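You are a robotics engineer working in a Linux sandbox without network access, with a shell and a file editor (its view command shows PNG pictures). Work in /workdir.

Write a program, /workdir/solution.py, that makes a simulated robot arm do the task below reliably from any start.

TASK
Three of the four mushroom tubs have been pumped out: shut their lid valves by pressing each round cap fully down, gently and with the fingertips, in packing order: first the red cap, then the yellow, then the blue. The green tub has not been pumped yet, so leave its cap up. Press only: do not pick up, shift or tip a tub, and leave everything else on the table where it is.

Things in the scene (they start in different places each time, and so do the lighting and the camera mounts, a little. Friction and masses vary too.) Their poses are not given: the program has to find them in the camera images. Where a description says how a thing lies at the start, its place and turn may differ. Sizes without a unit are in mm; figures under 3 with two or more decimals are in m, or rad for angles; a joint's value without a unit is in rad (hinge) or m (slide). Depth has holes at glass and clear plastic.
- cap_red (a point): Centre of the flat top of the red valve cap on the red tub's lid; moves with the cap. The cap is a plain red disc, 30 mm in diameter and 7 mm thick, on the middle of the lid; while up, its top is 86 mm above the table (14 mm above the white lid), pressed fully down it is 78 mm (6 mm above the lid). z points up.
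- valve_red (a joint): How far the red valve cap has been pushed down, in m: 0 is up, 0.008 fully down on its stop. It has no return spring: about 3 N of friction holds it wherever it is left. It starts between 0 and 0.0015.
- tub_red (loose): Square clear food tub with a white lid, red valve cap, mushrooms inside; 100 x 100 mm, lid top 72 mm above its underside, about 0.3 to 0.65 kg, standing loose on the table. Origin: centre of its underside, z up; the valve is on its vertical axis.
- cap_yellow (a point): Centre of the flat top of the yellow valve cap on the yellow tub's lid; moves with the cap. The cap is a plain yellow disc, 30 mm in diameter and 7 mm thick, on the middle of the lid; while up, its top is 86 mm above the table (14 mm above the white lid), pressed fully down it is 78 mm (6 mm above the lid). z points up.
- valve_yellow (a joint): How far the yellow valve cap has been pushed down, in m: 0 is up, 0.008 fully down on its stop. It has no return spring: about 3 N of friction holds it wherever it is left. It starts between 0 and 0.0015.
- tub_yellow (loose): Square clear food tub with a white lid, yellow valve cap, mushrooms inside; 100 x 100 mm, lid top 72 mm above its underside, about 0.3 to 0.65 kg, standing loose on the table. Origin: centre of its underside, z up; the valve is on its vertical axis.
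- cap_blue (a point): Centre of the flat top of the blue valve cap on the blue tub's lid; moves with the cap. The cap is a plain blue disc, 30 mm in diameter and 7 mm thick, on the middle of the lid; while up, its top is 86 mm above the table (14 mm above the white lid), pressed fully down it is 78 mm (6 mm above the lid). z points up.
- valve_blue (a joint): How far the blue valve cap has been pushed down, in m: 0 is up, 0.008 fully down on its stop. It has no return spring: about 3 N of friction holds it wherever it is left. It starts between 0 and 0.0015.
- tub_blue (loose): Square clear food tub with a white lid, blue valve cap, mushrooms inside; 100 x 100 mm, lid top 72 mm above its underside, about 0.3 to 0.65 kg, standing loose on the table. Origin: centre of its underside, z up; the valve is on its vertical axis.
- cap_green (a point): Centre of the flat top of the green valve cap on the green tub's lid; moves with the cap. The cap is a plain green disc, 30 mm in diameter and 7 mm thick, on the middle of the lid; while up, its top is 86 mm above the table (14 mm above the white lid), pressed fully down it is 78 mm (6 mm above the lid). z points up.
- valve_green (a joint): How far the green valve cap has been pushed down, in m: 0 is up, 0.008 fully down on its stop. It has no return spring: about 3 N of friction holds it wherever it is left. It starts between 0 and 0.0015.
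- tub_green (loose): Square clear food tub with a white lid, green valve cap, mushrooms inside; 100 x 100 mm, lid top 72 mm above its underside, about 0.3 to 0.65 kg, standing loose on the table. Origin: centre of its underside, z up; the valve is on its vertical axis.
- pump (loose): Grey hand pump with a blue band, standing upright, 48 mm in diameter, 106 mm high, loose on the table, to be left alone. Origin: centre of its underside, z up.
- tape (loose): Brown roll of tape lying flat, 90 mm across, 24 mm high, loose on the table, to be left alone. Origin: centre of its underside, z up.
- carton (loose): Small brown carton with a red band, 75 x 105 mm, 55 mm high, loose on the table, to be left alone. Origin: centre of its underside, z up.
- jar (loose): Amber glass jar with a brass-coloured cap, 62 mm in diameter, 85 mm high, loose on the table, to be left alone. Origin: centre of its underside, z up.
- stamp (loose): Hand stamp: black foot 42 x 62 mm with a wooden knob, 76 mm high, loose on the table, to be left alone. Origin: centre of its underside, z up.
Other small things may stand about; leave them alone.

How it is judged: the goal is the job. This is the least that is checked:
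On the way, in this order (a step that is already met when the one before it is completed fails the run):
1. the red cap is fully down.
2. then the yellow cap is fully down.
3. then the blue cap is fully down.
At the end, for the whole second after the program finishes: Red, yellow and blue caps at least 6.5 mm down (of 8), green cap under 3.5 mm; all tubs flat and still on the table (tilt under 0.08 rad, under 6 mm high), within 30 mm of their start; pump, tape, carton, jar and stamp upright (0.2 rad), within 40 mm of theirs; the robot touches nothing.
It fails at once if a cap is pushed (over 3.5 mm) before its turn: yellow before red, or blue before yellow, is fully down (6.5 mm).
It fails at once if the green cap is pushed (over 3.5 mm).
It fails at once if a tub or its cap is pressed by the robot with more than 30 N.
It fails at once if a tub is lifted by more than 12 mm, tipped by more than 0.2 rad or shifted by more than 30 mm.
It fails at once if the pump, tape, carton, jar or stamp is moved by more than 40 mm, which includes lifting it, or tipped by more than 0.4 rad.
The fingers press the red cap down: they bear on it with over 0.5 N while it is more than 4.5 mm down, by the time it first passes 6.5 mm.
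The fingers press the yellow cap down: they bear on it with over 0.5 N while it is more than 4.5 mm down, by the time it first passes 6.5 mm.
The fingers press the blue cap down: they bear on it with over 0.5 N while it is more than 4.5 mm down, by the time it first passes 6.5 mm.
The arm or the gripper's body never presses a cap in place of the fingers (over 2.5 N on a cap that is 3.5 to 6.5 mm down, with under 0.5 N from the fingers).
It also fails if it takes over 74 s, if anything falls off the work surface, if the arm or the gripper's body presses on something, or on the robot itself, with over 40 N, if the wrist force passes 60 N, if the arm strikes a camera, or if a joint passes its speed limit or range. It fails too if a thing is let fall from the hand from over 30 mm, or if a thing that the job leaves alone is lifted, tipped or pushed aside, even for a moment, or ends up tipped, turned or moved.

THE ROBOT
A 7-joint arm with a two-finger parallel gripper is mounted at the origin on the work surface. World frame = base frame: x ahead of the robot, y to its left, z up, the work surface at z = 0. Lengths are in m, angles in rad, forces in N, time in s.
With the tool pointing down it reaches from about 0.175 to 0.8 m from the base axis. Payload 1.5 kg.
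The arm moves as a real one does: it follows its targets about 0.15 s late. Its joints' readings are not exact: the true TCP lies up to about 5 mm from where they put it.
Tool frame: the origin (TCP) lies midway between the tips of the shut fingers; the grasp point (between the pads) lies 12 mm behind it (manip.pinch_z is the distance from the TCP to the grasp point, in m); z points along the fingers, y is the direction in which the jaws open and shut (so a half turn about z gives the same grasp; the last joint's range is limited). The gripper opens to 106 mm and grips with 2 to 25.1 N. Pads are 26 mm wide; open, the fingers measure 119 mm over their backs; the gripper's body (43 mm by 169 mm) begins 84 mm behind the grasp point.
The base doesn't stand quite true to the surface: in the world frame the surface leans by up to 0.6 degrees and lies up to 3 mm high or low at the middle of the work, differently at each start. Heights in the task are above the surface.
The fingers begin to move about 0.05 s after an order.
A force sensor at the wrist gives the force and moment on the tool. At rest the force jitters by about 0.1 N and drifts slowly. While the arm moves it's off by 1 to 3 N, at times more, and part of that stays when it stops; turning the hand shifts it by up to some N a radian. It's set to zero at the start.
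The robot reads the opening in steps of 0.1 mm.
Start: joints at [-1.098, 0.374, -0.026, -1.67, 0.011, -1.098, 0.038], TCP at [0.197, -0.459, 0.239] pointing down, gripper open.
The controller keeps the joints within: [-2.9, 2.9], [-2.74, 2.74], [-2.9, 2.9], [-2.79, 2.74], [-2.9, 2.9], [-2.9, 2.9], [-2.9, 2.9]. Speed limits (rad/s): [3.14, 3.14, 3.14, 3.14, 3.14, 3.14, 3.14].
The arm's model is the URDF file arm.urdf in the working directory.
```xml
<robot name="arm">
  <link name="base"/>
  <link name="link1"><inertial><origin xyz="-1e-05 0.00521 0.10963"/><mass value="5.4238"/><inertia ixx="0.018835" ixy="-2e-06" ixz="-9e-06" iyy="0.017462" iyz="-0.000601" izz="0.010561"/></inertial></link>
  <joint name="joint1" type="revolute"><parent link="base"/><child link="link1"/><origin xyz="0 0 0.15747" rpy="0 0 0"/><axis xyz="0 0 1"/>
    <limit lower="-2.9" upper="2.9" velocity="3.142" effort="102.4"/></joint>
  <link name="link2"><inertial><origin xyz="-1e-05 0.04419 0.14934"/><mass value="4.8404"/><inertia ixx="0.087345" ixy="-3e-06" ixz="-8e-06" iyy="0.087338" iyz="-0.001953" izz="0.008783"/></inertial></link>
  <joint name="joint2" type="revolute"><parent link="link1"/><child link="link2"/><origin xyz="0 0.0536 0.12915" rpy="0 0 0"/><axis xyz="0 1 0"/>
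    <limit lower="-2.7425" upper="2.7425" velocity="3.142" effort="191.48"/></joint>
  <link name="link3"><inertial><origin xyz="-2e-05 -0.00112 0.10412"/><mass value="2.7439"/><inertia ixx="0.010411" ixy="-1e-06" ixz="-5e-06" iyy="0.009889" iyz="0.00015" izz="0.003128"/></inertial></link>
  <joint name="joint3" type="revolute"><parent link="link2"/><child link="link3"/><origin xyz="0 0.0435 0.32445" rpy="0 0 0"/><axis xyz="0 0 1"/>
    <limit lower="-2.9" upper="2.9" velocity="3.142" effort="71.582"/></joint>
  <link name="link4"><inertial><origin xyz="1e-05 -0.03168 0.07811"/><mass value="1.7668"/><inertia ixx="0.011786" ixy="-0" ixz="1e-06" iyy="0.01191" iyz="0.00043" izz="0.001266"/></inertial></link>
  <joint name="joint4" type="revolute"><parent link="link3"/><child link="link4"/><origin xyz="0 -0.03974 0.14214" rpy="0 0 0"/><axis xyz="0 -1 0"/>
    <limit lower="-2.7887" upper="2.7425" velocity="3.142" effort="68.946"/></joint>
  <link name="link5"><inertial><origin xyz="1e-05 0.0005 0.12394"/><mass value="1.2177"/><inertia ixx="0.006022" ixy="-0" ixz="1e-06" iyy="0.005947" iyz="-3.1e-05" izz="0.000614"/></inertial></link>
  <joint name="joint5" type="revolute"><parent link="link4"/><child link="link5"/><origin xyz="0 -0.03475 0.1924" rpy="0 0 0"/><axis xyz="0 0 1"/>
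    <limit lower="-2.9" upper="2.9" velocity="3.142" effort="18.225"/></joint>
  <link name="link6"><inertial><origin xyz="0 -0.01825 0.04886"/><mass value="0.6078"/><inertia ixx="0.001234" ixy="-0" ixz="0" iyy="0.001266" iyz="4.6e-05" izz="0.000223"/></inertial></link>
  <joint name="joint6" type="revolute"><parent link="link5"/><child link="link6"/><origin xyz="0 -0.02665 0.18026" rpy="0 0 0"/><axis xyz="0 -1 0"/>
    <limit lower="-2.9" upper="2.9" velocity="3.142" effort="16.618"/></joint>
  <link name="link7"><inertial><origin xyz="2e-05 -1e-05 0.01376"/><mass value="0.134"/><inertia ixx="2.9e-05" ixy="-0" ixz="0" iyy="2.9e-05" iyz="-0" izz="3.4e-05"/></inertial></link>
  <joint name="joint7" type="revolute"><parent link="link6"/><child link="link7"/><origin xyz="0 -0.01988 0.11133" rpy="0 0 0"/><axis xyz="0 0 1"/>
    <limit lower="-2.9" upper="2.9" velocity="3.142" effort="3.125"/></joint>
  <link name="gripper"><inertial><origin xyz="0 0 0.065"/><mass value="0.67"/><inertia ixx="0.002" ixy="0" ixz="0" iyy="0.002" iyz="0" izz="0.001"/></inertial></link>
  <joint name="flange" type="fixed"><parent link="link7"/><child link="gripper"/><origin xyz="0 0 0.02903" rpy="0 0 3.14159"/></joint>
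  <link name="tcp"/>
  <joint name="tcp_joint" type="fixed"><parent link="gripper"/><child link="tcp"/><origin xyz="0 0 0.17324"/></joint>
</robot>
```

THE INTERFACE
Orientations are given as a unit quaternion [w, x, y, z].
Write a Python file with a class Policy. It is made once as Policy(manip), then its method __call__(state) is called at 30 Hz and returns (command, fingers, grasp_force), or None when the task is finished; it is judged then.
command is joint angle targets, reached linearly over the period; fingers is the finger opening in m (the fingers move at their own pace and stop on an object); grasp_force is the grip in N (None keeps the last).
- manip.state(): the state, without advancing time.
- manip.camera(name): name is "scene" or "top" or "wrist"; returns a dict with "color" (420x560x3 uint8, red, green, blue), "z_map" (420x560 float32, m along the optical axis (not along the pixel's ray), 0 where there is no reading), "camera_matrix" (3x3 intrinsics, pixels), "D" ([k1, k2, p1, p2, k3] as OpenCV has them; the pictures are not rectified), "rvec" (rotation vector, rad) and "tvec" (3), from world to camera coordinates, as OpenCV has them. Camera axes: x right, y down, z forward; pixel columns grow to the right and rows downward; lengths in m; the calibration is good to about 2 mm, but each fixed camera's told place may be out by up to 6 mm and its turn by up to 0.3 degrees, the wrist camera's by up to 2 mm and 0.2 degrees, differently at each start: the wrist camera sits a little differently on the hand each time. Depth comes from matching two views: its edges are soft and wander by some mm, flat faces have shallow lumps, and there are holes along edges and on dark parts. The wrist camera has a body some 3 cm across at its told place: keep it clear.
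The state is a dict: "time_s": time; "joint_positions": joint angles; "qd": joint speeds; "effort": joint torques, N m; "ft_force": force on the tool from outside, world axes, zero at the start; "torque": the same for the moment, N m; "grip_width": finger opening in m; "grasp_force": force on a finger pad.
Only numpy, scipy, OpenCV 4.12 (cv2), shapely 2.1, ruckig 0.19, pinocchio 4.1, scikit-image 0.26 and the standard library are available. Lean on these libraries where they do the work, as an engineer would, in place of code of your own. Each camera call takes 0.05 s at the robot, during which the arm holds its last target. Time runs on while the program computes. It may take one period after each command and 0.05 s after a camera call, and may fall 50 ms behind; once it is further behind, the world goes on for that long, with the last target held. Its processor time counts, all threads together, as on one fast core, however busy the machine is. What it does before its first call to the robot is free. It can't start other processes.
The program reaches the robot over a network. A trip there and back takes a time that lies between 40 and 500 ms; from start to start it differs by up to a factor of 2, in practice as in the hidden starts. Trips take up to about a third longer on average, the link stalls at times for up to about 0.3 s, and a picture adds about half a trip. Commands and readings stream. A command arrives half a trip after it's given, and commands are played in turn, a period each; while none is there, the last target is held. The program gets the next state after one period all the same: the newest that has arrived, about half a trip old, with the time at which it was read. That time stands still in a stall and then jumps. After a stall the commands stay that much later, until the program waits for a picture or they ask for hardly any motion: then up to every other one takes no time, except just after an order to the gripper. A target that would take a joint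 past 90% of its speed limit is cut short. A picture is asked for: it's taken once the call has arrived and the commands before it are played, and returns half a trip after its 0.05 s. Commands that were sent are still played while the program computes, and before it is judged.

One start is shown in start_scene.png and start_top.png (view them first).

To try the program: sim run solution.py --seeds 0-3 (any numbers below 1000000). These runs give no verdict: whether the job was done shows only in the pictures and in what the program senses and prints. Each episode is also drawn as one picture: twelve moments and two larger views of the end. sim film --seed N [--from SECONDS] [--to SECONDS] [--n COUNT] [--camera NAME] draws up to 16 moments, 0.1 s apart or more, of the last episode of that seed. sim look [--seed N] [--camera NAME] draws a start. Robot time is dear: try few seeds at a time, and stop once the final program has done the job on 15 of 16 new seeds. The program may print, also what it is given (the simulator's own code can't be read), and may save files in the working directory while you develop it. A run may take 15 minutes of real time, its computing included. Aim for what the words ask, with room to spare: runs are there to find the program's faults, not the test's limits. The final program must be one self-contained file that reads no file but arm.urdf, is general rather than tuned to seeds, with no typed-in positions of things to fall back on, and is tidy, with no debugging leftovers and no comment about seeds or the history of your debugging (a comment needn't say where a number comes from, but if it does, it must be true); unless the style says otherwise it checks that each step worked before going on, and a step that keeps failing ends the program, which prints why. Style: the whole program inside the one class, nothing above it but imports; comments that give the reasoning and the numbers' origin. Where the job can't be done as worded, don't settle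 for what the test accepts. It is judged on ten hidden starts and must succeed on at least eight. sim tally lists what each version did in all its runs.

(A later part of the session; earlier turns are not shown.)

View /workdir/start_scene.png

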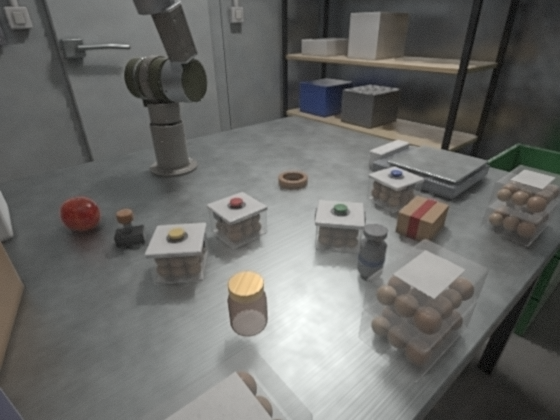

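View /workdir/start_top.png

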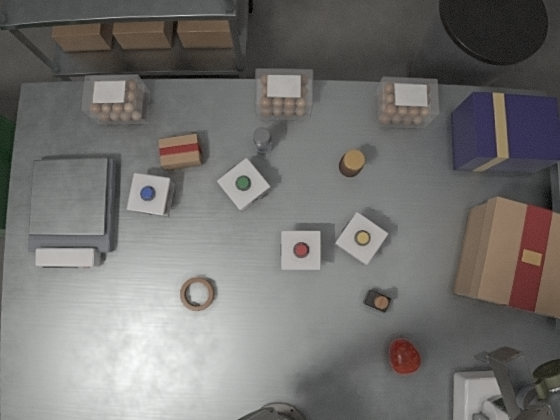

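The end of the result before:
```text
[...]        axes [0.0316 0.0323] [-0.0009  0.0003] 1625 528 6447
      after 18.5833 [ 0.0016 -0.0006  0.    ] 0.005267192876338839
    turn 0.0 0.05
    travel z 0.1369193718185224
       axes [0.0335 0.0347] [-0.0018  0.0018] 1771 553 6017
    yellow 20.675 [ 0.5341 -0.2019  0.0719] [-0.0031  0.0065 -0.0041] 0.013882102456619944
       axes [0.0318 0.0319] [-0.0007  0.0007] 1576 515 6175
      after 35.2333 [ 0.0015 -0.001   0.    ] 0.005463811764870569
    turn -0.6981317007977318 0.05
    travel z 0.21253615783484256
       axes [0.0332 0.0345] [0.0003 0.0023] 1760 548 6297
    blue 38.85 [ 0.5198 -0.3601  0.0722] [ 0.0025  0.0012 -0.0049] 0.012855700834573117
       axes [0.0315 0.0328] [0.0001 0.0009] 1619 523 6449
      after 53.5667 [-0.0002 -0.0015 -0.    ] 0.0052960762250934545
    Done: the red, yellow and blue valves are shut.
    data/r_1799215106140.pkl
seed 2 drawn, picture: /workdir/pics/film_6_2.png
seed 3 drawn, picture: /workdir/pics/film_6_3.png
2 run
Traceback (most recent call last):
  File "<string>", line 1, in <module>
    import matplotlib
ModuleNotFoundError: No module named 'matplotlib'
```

```bash
cd /workdir; cat > plot.py <<'E'
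import pickle,sys,cv2,numpy as np
rows=[];crops=[]
for f in sys.argv[1:]:
    L,shots=pickle.load(open(f,'rb'))
    low=np.r_[False,L[:,3]<0.102,False];e=np.flatnonzero(np.diff(low.astype(int))).reshape(-1,2)
    ims=[]
    for a,b in e[:3]:
        S=L[a:b+10];im=np.full((360,600,3),255,np.uint8);x=np.arange(len(S))*600/420
        for k in range(-4,15,2): cv2.line(im,(0,280-k*20),(600,280-k*20),(220,)*3 if k else (0,0,0));cv2.putText(im,str(k),(0,280-k*20),0,.4,(0,0,0))
        def pl(y,c): cv2.polylines(im,[np.c_[x,280-y*20].astype(np.int32)],False,c)
        pl(S[:,8],(200,200,0));pl(S[:,9],(200,0,200));pl(S[:,10],(0,0,255));z=S[:,3].min();pl((S[:,3]-z)*500,(255,0,0));pl((S[:,7]-z)*500,(0,150,0))
        ims.append(im)
    while len(ims)<3: ims.append(ims[0]*0)
    rows.append(np.hstack(ims))
    w=[c['color'][...,::-1] for n,c in shots if n=='wrist']
    crops.append(np.hstack([w[0],w[3],w[-1]]))
cv2.imwrite('f.png',np.vstack(rows));cv2.imwrite('w.png',np.vstack(crops))
E
python3 plot.py data/r_*
```

View /workdir/f.png

View /workdir/w.png

View /workdir/pics/film_6_3.png

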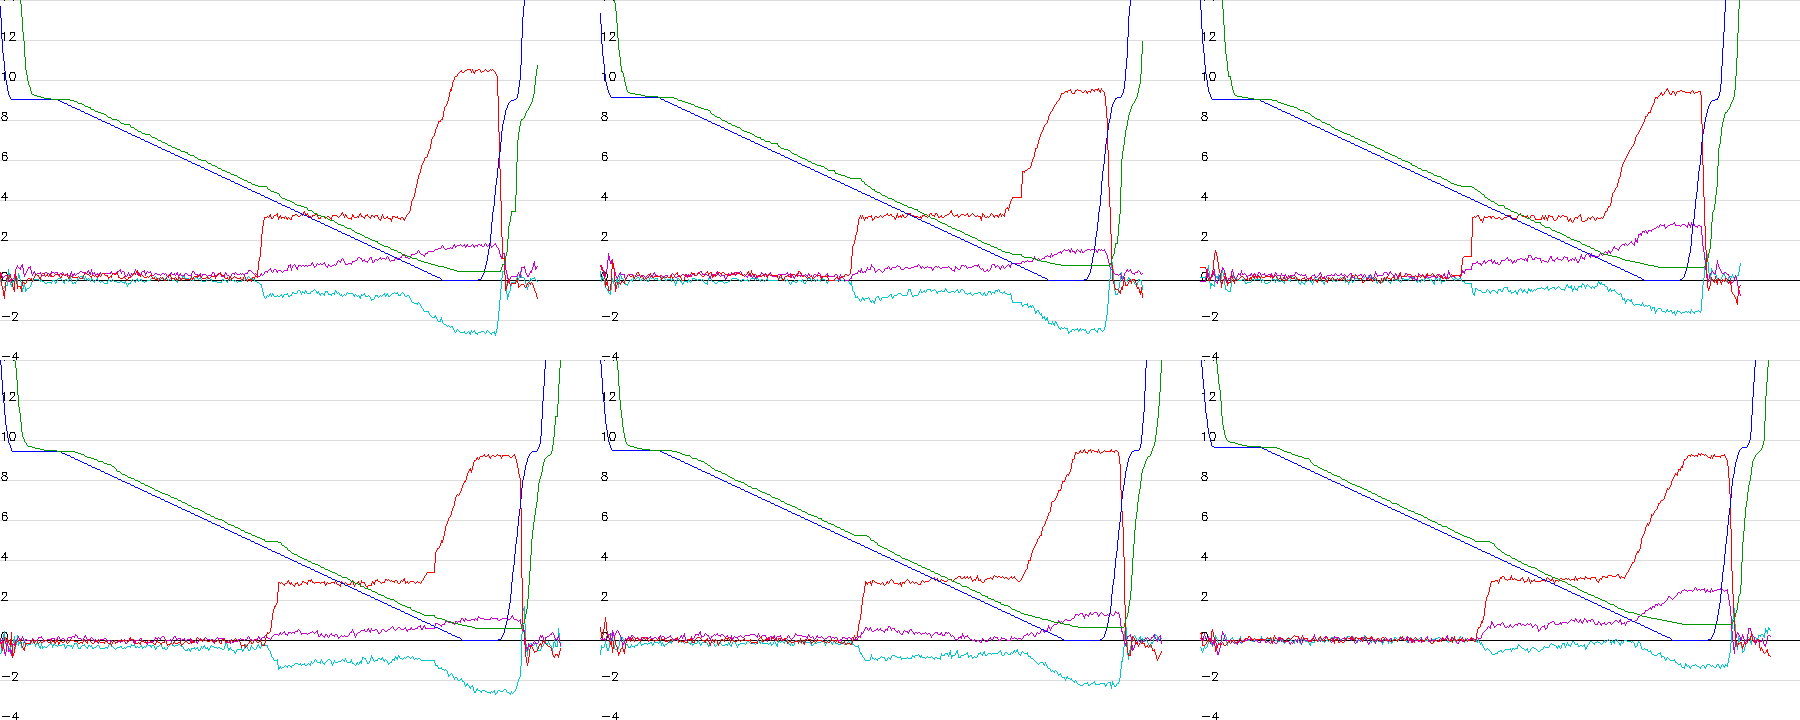

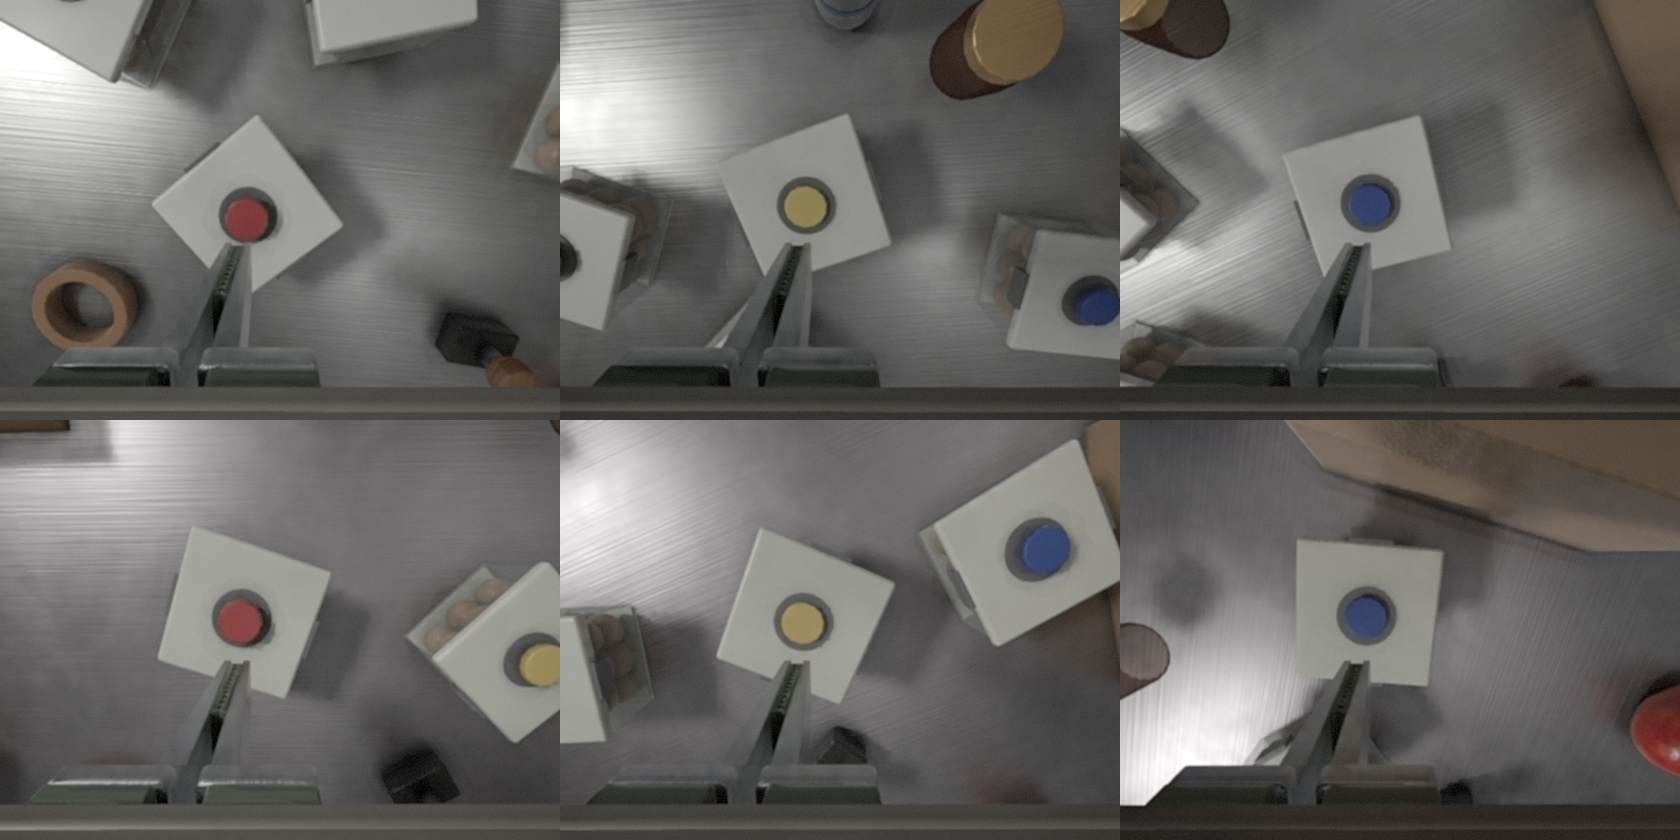

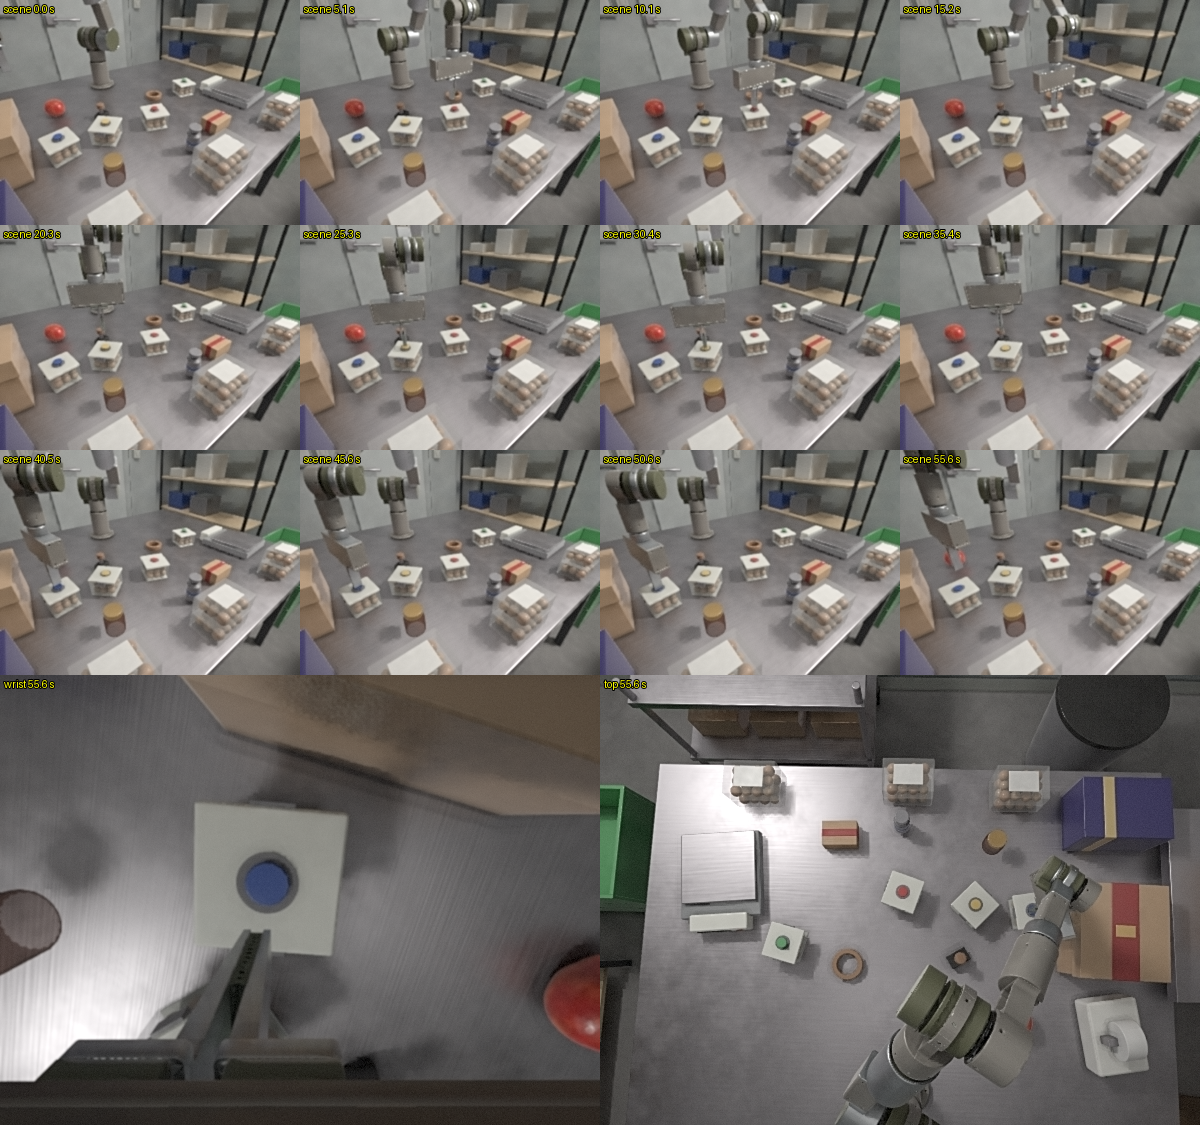

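```bash
cd /workdir; cat > solution.py <<'E'
import cv2
import numpy as np
import pinocchio as pin
import ruckig
from scipy import ndimage
from scipy.spatial import cKDTree
from skimage.feature import peak_local_max


class Policy:
    """Shuts the red, yellow and blue valves, in that order, with the tips of the shut fingers.

    The top camera finds the tubs and whatever stands tall. It can be out by a cap's whole
    radius, so the wrist camera aims each press: it rides on the hand, which also cancels most
    of the joints' error. The press ends on force, and the wrist camera then checks the cap.

    The hand always points down, so a pose is [x, y, z, yaw] of the TCP, yaw being the heading
    of the tool's x axis. A lid is the centre of its top face. Each step that takes time is a
    generator of joint targets, one per period. Units are m, rad, N and s; hues are in degrees.
    """

    class Failure(Exception):
        """A step that cannot be made to work; its text says why."""

    # From the task's description.
    DT = 1 / 30
    ORDER = ("red", "yellow", "blue")
    LID_HEIGHT = 0.072
    CAP_DIAMETER = 0.030
    CAP_UP = 0.014  # the cap's top above the lid
    CAP_DOWN = 0.006

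    # Measured against the white lid in top pictures. The tolerance is just under half the
    # distance between the nearest two, red and yellow.
    HUES = {"red": 359.0, "yellow": 48.0, "blue": 226.0}
    HUE_TOLERANCE = 22.0

    # Parts of the hand that may overhang a lid: (centre, half size, underside above the TCP) in
    # the tool's x and y. The body is as described, but taken 30 mm lower as an allowance for the
    # fingers' carriages. The wrist camera is its described 3 cm, at the place it reports.
    HAND_PARTS = (((0.0, 0.0), (0.0215, 0.0845), 0.066),
                  ((0.066, 0.020), (0.015, 0.015), 0.138))

    # The wrist camera looks from where the fingertips are 5 cm above the cap and drawn back, so
    # that they hide none of it, yet are still over the lid, where nothing else can stand.
    VIEW_HEIGHT = 0.065
    VIEW_BACK = 0.035

    # The cap slides at 3 N; on its stop the force was measured to rise by about 3.3 N per mm of
    # target. At 3 mm/s even a whole second of delay adds only 10 N, far from the 30 N allowed.
    PRESS_SPEED = 0.003
    STOP_FORCES = (7.0, 9.0, 11.0)  # over the friction plus the sensor's 3 N error; firmer on retries
    PRESS_GAP = 0.007  # the wrist camera's 2 mm of place and 2 mm of calibration, and 3 mm to spare
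    DOWN_TOLERANCE = 0.0008  # about half of the 1.5 mm by which a cap may fall short
    GRIP_FORCE = 10.0  # only has to keep the fingers together
    BUMP_FORCE = 12.0  # four times the sensor's usual error while moving
    PICTURE_TRIES = 3

    def __init__(self, manip):
        cv2.setNumThreads(1)  # every thread's time counts, so more of them gain nothing
        self.manip = manip
        self.model = pin.buildModelFromUrdf("arm.urdf")
        self.data = self.model.createData()
        self.tcp = self.model.getFrameId("tcp")
        self.state = None  # the newest reading
        self.q = self.pose = None  # the last target, as joint angles and as a pose
        self.obstacles = None  # points of everything higher than a lid
        self.rays = {}  # each camera's undistorted pixel rays, at unit depth
        self.steps = self.job()

    def __call__(self, state):
        self.state = state
        q = next(self.steps, None)
        return None if q is None else (q, 0.0, self.GRIP_FORCE)

    # ---------------------------------------------------------------- the job

    def job(self):
        """Shuts the valves in turn. A failure ends it, as a later cap must not go down first."""
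        self.q = np.array(self.state["joint_positions"])
        start = self.forward(self.q)
        self.pose = np.append(start.translation, np.arctan2(start.rotation[1, 0], start.rotation[0, 0]))
        try:
            lids = self.survey()
            for name in self.ORDER:
                yield from self.shut_valve(name, lids[name])
            print("Done: the red, yellow and blue valves are shut.")
        except self.Failure as why:
            print(f"Stopped: {why}.")
            yield from self.move(self.pose + [0, 0, 0.05, 0], speed=0.1)  # off whatever it touches
        yield from self.settle()

    def shut_valve(self, name, lid):
        """Presses one cap until its stop has been felt and it is seen to be down."""
        yaw = self.choose_yaw(name, lid)
        back = -self.VIEW_BACK * np.array([np.cos(yaw), np.sin(yaw)])
        view = np.array([*(lid[:2] + back), lid[2] + self.VIEW_HEIGHT, yaw])
        yield from self.travel(view)
        lid, cap_height = yield from self.inspect(name, lid)
        if self.state["grip_width"] > 0.003:  # parted fingers might straddle the cap
            raise self.Failure("the fingers have not shut")
        for stop_force in self.STOP_FORCES:
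            yield from self.move(np.append(lid + [0, 0, cap_height + self.PRESS_GAP], yaw), speed=0.1)
            felt_stop = yield from self.press(lid, stop_force)
            yield from self.move(view)
            lid, cap_height = yield from self.inspect(name, lid)
            print(f"{name}: stop {'felt' if felt_stop else 'not felt'}, "
                  f"cap {1000 * cap_height:.1f} mm above its lid")
            if felt_stop and cap_height < self.CAP_DOWN + self.DOWN_TOLERANCE:
                return
        raise self.Failure(f"the {name} cap is not fully down after {len(self.STOP_FORCES)} presses")

    def press(self, lid, stop_force):
        """Creeps down until the force is reached, then lifts straight off; returns whether it was."""
        start = self.pose
        yield from self.settle()
        at_rest = []  # moving shifts the sensor's zero, so it is taken afresh
        for _ in range(6):
            at_rest.append(self.state["ft_force"][2])
            yield self.q
        limit = np.mean(at_rest) + stop_force
        floor = lid[2] + self.CAP_DOWN - 0.010  # room for the camera's error and the arm's give and lag
        repeats = 0
        while self.state["ft_force"][2] < limit and self.pose[2] > floor:
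            read_at = self.state["time_s"]
            step = self.PRESS_SPEED * self.DT if repeats < 2 else 0.0  # no pushing blind in a stall
            yield self.command(self.pose - [0, 0, step, 0])
            repeats = repeats + 1 if self.state["time_s"] == read_at else 0
        felt_stop = self.state["ft_force"][2] >= limit
        yield from self.hold(0.2)  # the arm is 0.15 s behind its target
        yield from self.move(start, speed=0.05)
        return felt_stop

    # ---------------------------------------------------------------- keeping clear

    def choose_yaw(self, name, lid):
        """The yaw that keeps the hand clearest of tall things at the bottom of the press.

        Facing away from the base has the last joint mid-range. The hand turns from there by at
        most a quarter turn, and no more than it takes to get 40 mm of room.
        """
        offsets = self.obstacles - lid - [0, 0, self.CAP_DOWN]
        offsets = offsets[np.linalg.norm(offsets[:, :2], axis=1) < 0.15]  # the rest is out of the hand's way

        def room(yaw):
            in_tool = offsets[:, :2] @ self.pointing_down(yaw)[:2, :2]
            gaps = [np.column_stack([np.abs(in_tool - centre) - half, underside - offsets[:, 2]])
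                    for centre, half, underside in self.HAND_PARTS]
            return np.linalg.norm(np.clip(gaps, 0, None), axis=-1).min(initial=0.04)

        turns = np.radians(sorted(range(-90, 91, 10), key=abs))  # on a tie the smallest wins
        yaw = max(np.arctan2(lid[1], lid[0]) + turns, key=room)
        if room(yaw) < 0.01:  # depth edges wander by some mm
            raise self.Failure(f"there is no room for the hand over the {name} tub")
        return yaw

    def travel(self, goal):
        """Goes up, across and down, the fingertips 40 mm above everything along the way."""
        route = cKDTree(np.linspace(self.pose[:2], goal[:2], 40))
        near = route.query(self.obstacles[:, :2])[0] < 0.12  # the hand's 90 mm radius and 30 mm more
        z = max(self.pose[2], goal[2], self.obstacles[near, 2].max(initial=0.0) + 0.04)
        for x, y, _, yaw in (self.pose, goal):
            yield from self.move(np.array([x, y, z, yaw]))
        yield from self.move(goal)

    # ---------------------------------------------------------------- motion

    @staticmethod
    def pointing_down(yaw):
        """The tool's rotation matrix."""
        c, s = np.cos(yaw), np.sin(yaw)
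        return np.array([[c, s, 0], [s, -c, 0], [0, 0, -1]])

    def forward(self, q):
        """The TCP's placement at the given joint angles."""
        pin.framesForwardKinematics(self.model, self.data, np.asarray(q))
        return self.data.oMf[self.tcp].copy()

    def command(self, pose):
        """Makes the pose the target and returns its joint angles, by Newton steps from the last."""
        rotation = self.pointing_down(pose[3])
        free = [0, 1, 3, 4, 5, 6]  # the spare third joint stays put, which keeps the elbow up
        q = self.q.copy()
        for _ in range(20):
            now = self.forward(q)
            error = np.append(pose[:3] - now.translation, pin.log3(rotation @ now.rotation.T))
            if np.linalg.norm(error) < 1e-6:
                break
            jacobian = pin.computeFrameJacobian(self.model, self.data, q, self.tcp, pin.LOCAL_WORLD_ALIGNED)
            q[free] += np.linalg.lstsq(jacobian[:, free], error, rcond=None)[0]
        else:
            raise self.Failure(f"the pose {np.round(pose, 3)} is out of reach")
        # Just inside the narrowest joint range, 2.74 rad, and 80% of the speed limit.
        if np.abs(q).max() > 2.7 or np.abs(q - self.q).max() > 2.5 * self.DT:
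            raise self.Failure(f"the pose {np.round(pose, 3)} takes a joint too far or too fast")
        self.q, self.pose = q, pose
        return q

    def move(self, goal, speed=0.3):
        """A smooth straight move, turning at up to 1 rad/s, that gives up if the hand hits something."""
        start, span = self.pose, goal - self.pose
        length = max(np.linalg.norm(span[:3]) / speed, abs(span[3]))  # in seconds at full speed
        if length < 1e-6:
            return
        request = ruckig.InputParameter(1)
        request.current_position, request.target_position = [0.0], [length]
        # These limits reach full speed in half a second.
        request.max_velocity, request.max_acceleration, request.max_jerk = [1.0], [3.0], [18.0]
        path = ruckig.Trajectory(1)
        ruckig.Ruckig(1).calculate(request, path)
        rising = span[2] > 1e-6  # the way out of a contact, so it is never cut short
        for t in np.arange(self.DT, path.duration + self.DT, self.DT):
            if not rising and np.linalg.norm(self.state["ft_force"]) > self.BUMP_FORCE:
                raise self.Failure("the hand bumped into something")
            yield self.command(start + span * path.at_time(min(t, path.duration))[0][0] / length)

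    def hold(self, seconds):
        """Keeps the last target."""
        for _ in range(round(seconds / self.DT)):
            yield self.q

    def settle(self):
        """Waits, for 1.5 s at most, until the readings are within 2 mm of the target, then for rest."""
        for _ in range(round(1.5 / self.DT)):
            if np.linalg.norm(self.forward(self.state["joint_positions"]).translation - self.pose[:3]) < 0.002:
                break
            yield self.q
        yield from self.hold(0.3)  # twice the arm's lag

    # ---------------------------------------------------------------- vision

    def picture(self, camera):
        """Each pixel's colour, point (NaN without depth) and ray, and the camera's place, in the world."""
        shot = self.manip.camera(camera)
        depth = shot["z_map"]
        if camera not in self.rays:
            rows, cols = np.indices(depth.shape, dtype=np.float32)
            flat = cv2.undistortPoints(np.dstack([cols, rows]).reshape(-1, 1, 2),
                                       np.asarray(shot["camera_matrix"]), np.asarray(shot["D"]))
            self.rays[camera] = np.dstack([flat.reshape(*depth.shape, 2), np.ones_like(depth)])
        rotation = cv2.Rodrigues(np.asarray(shot["rvec"], float))[0]
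        eye, rays = -np.ravel(shot["tvec"]) @ rotation, self.rays[camera] @ rotation
        return shot["color"], eye + rays * np.where(depth > 0, depth, np.nan)[..., None], rays, eye

    @staticmethod
    def fit_plane(points, bands):
        """[a, b, c] of a nearly level plane z = ax + by + c, refitted within ever narrower bands."""
        basis = np.column_stack([points[:, :2], np.ones(len(points))])
        plane = np.array([0.0, 0.0, np.median(points[:, 2])])
        for band in bands:
            near = np.abs(basis @ plane - points[:, 2]) < band
            plane = np.linalg.lstsq(basis[near], points[near, 2], rcond=None)[0]
        return plane

    @staticmethod
    def bare_lid(radius):
        """Which distances from a cap's axis lie clear of the soft depth edges of valve and lid."""
        return (radius > 0.026) & (radius < 0.042)

    def has_colour(self, name, colour, white):
        """Which colours are the named cap's. Dividing by the lid's white takes out the light's tint."""
        balanced = (colour / np.maximum(white, 1.0)).astype(np.float32)
        hsv = cv2.cvtColor(balanced.reshape(-1, 1, 3), cv2.COLOR_RGB2HSV).reshape(colour.shape)
        hue_error = np.abs((hsv[..., 0] - self.HUES[name] + 180) % 360 - 180)
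        return (hue_error < self.HUE_TOLERANCE) & (hsv[..., 1] > 0.15)  # yellow, the palest, shows about 0.3

    def survey(self):
        """Returns the three lids by name and notes the obstacles, before the arm hides them."""
        lids = {}
        for _ in range(self.PICTURE_TRIES):
            colour, points, _, _ = self.picture("top")
            points[np.hypot(points[..., 0], points[..., 1]) > 0.95] = np.nan  # beyond the arm and its hand
            lids.update(self.find_lids(colour, points))
            missing = [name for name in self.ORDER if name not in lids]
            if not missing:
                self.obstacles = self.find_obstacles(points)
                return lids
        raise self.Failure(f"the top camera shows no tub with a {' or '.join(missing)} cap")

    def find_lids(self, colour, points):
        """Finds wide flat patches at a lid's height and names them by the colour of their middles.

        Shape comes first because other things on the table are red, yellow or blue too.
        """
        table = self.fit_plane(points[np.abs(points[..., 2]) < 0.03][::10], (0.015, 0.008, 0.005))
        over_lid = points[..., 2] - points[..., :2] @ table[:2] - table[2] - self.LID_HEIGHT
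        noise = 0.0025  # the measured scatter of this camera's depth on a lid
        level = (over_lid > -5 * noise) & (over_lid < self.CAP_UP + 5 * noise)
        level = ndimage.binary_fill_holes(ndimage.binary_closing(level))
        inset = cv2.distanceTransform(level.astype(np.uint8), cv2.DIST_L2, 5)
        lids = {}
        # A lid's middle lies about 18 pixels from its edge. The widest patches come first.
        for row, col in peak_local_max(inset, min_distance=12, threshold_abs=12, exclude_border=25):
            window = np.s_[row - 25:row + 26, col - 25:col + 26]
            xy = np.nanmedian(points[row - 4:row + 5, col - 4:col + 5, :2], axis=(0, 1))
            radius = np.linalg.norm(points[window][..., :2] - xy, axis=-1)
            cap, ring = radius < self.CAP_DIAMETER / 3, self.bare_lid(radius)
            flat = np.abs(over_lid[window][ring]) < 3 * noise
            if not cap.any() or not ring.any() or flat.mean() < 0.7:
                continue
            tint, white = (np.median(colour[window][part], axis=0) for part in (cap, ring))
            for name in self.ORDER:
                if self.has_colour(name, tint, white):
                    lids.setdefault(name, np.append(xy, np.median(points[window][ring, 2])))
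        return lids

    def find_obstacles(self, points):
        """The points higher than a lid that are not the robot's own."""
        tip = self.forward(self.q).translation
        joints = np.array([joint.translation for joint in self.data.oMi] + [tip])
        skeleton = cKDTree(np.linspace(joints[:-1], joints[1:], 8).reshape(-1, 3))
        girth = 0.15  # a generous radius for any link, the base and the hand included
        robot = points[..., 2] > tip[2] - 0.02  # only the base is lower than the fingertips
        robot[robot] = skeleton.query(points[robot])[0] < girth
        robot |= np.hypot(points[..., 0], points[..., 1]) < girth
        robot = ndimage.binary_dilation(robot, iterations=6)  # takes in its soft depth edges
        return points[(points[..., 2] > self.LID_HEIGHT) & ~robot]

    def inspect(self, name, lid):
        """Returns the lid and its cap's height above it, as the wrist camera sees them."""
        for _ in range(self.PICTURE_TRIES):
            yield from self.settle()
            found = self.measure_cap(name, lid, *self.picture("wrist"))
            if found is not None:
                return found
        raise self.Failure(f"the wrist camera cannot measure the {name} cap")

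    def measure_cap(self, name, lid, colour, points, rays, eye):
        """The lid and cap height in one picture, or None if it shows no whole cap near that lid."""

        def at_height(pixels, z):
            """Where the pixels' rays cross a height: colour has sharper edges than depth."""
            return eye[:2] + rays[pixels][..., :2] * (z - eye[2]) / rays[pixels][..., 2:]

        near = np.linalg.norm(at_height(..., lid[2]) - lid[:2], axis=-1) < 0.05  # mostly white lid
        if not near.any():
            return None
        tinted = np.zeros_like(near)
        tinted[near] = self.has_colour(name, colour[near], np.median(colour[near], axis=0))
        if not tinted.any():
            return None
        labels = ndimage.label(tinted)[0]
        cap = labels == np.bincount(labels[tinted]).argmax()

        # Only the middle of the cap has a depth that its soft edge does not drag down.
        rough = at_height(cap, lid[2] + self.CAP_DOWN)
        heights = points[cap][np.linalg.norm(rough - rough.mean(axis=0), axis=1) < 0.009, 2]
        if np.isfinite(heights).sum() < 50:  # of some 500 pixels
            return None
        top = np.nanmedian(heights)
        disc = at_height(cap, top)
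        xy = disc.mean(axis=0)
        diameters = 4 * np.sqrt(np.linalg.eigvalsh(np.cov(disc.T)))  # a disc is 4 standard deviations wide
        ring = points[self.bare_lid(np.linalg.norm(points[..., :2] - xy, axis=-1)) & (points[..., 2] < top)]
        if np.abs(diameters / self.CAP_DIAMETER - 1).max() > 0.2 or len(ring) < 1000:  # of some 6000
            return None
        z = self.fit_plane(ring, (0.005, 0.003)) @ np.append(xy, 1)
        return np.append(xy, z), top - z
E
cat >> wrap.txt <<'E'
    def measure_cap(s, name, lid, *a):
        r = super().measure_cap(name, lid, *a)
        print('   ', name, round(s.state['time_s'], 1), None if r is None else (r[0], (1000 * (r[0] - lid)).round(1), round(float(1000 * r[1]), 1)), 'turn %.2f' % (s.pose[3] - np.arctan2(lid[1], lid[0])))
        return r
E
mkdir -p old; mv data/r_* old/; cat solution.py wrap.txt > dev.py; sim run dev.py --seeds 3-6; python3 plot.py data/r_*
```

View /workdir/f.png

```text
seed 3: ran (41.13 s)
  peaks (forces smoothed over 0.04 s; joint_speed as a share of its limit): {'wrist_N': 9.7, 'joint_speed': 0.23}
  printed:
        red 4.1 (array([0.5638, 0.0121, 0.0687]), array([ 0.5,  5.3, -2.9]), 13.2) turn 0.00
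        red 14.1 (array([0.5639, 0.0124, 0.0687]), array([0. , 0.3, 0. ]), 5.3) turn -0.01
    red: stop felt, cap 5.3 mm above its lid
        yellow 16.4 (array([ 0.5331, -0.1974,  0.0677]), array([-0.9,  4.5, -4.2]), 14.0) turn 0.00
        yellow 26.7 (array([ 0.5332, -0.1972,  0.0677]), array([0.1, 0.2, 0. ]), 5.6) turn -0.01
    yellow: stop felt, cap 5.6 mm above its lid
        blue 29.0 (array([ 0.522 , -0.3613,  0.0672]), array([ 2.2, -1.1, -5. ]), 12.9) turn -0.52
        blue 39.1 (array([ 0.522 , -0.361 ,  0.0672]), array([0. , 0.3, 0. ]), 5.3) turn -0.52
    blue: stop felt, cap 5.3 mm above its lid
    Done: the red, yellow and blue valves are shut.
    data/r_1799215828027.pkl
seed 4: ran (42.13 s, 0.05 s of it while the program computed)
  peaks (forces smoothed over 0.04 s; joint_speed as a share of its limit): {'wrist_N': 8.91, 'joint_speed': 0.25}
  printed:
        red 5.6 (array([0.5961, 0.3234, 0.0708]), array([ 2.3, 11.9,  1. ]), 12.9) turn 0.00
        red 14.9 (array([0.5958, 0.3233, 0.0707]), array([-0.3, -0.1, -0. ]), 5.3) turn -0.01
    red: stop felt, cap 5.3 mm above its lid
        yellow 18.6 (array([ 0.684 , -0.1475,  0.071 ]), array([11.2,  4.1,  1.6]), 14.2) turn 0.00
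        yellow 28.2 (array([ 0.6837, -0.1472,  0.071 ]), array([-0.2,  0.3,  0. ]), 5.5) turn -0.01
    yellow: stop felt, cap 5.5 mm above its lid
        blue 30.6 (array([ 0.5297, -0.3596,  0.0726]), array([6.1, 0.2, 1.2]), 12.6) turn -0.17
        blue 40.1 (array([ 0.5294, -0.3596,  0.0726]), array([-0.3,  0.1,  0. ]), 5.3) turn -0.18
    blue: stop felt, cap 5.3 mm above its lid
    Done: the red, yellow and blue valves are shut.
    data/r_1799215831953.pkl
seed 5: ran (41.06 s)
  peaks (forces smoothed over 0.04 s; joint_speed as a share of its limit): {'wrist_N': 9.59, 'joint_speed': 0.2}
  printed:
        red 3.8 (array([ 0.5998, -0.2815,  0.0657]), array([ 6.5, -2. ,  0.3]), 13.9) turn 0.00
        red 13.8 (array([ 0.5996, -0.2813,  0.0657]), array([-0.1,  0.2,  0. ]), 5.4) turn -0.00
    red: stop felt, cap 5.4 mm above its lid
        yellow 16.4 (array([0.5486, 0.0156, 0.0685]), array([3.2, 0.6, 0.8]), 12.9) turn 0.00
        yellow 25.9 (array([0.5484, 0.0158, 0.0685]), array([-0.2,  0.2, -0. ]), 5.5) turn -0.00
    yellow: stop felt, cap 5.5 mm above its lid
        blue 29.0 (array([0.5994, 0.3877, 0.0713]), array([ 2. ,  6.6, -0.8]), 13.4) turn 0.00
        blue 39.0 (array([0.5991, 0.388 , 0.0714]), array([-0.3,  0.3,  0. ]), 5.4) turn -0.01
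    blue: stop felt, cap 5.4 mm above its lid
    Done: the red, yellow and blue valves are shut.
    data/r_1799215828157.pkl
seed 6: ran (41.81 s)
  peaks (forces smoothed over 0.04 s; joint_speed as a share of its limit): {'wrist_N': 10.0, 'joint_speed': 0.24}
  printed:
        red 3.6 (array([ 0.4482, -0.094 ,  0.0751]), array([ 2.3,  3.8, -5. ]), 13.9) turn 0.00
        red 14.2 (array([ 0.4478, -0.0938,  0.0751]), array([-0.4,  0.1, -0. ]), 5.3) turn -0.01
    red: stop felt, cap 5.3 mm above its lid
        yellow 16.5 (array([0.6083, 0.0399, 0.0737]), array([ 1.2,  7. , -3.6]), 13.1) turn 0.00
        yellow 27.1 (array([0.6081, 0.0399, 0.0737]), array([-0.3,  0. ,  0. ]), 5.5) turn -0.01
    yellow: stop felt, cap 5.5 mm above its lid
        blue 29.3 (array([ 0.5783, -0.1754,  0.0734]), array([ 7.4,  1.4, -5.4]), 12.9) turn 0.00
        blue 39.8 (array([ 0.578 , -0.1751,  0.0735]), array([-0.3,  0.2,  0. ]), 5.4) turn -0.01
    blue: stop felt, cap 5.4 mm above its lid
    Done: the red, yellow and blue valves are shut.
    data/r_1799215830067.pkl
seed 3 drawn, picture: /workdir/pics/film_10_3.png
seed 4 drawn, picture: /workdir/pics/film_10_4.png
seed 5 drawn, picture: /workdir/pics/film_10_5.png
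seed 6 drawn, picture: /workdir/pics/film_10_6.png
4 run
```

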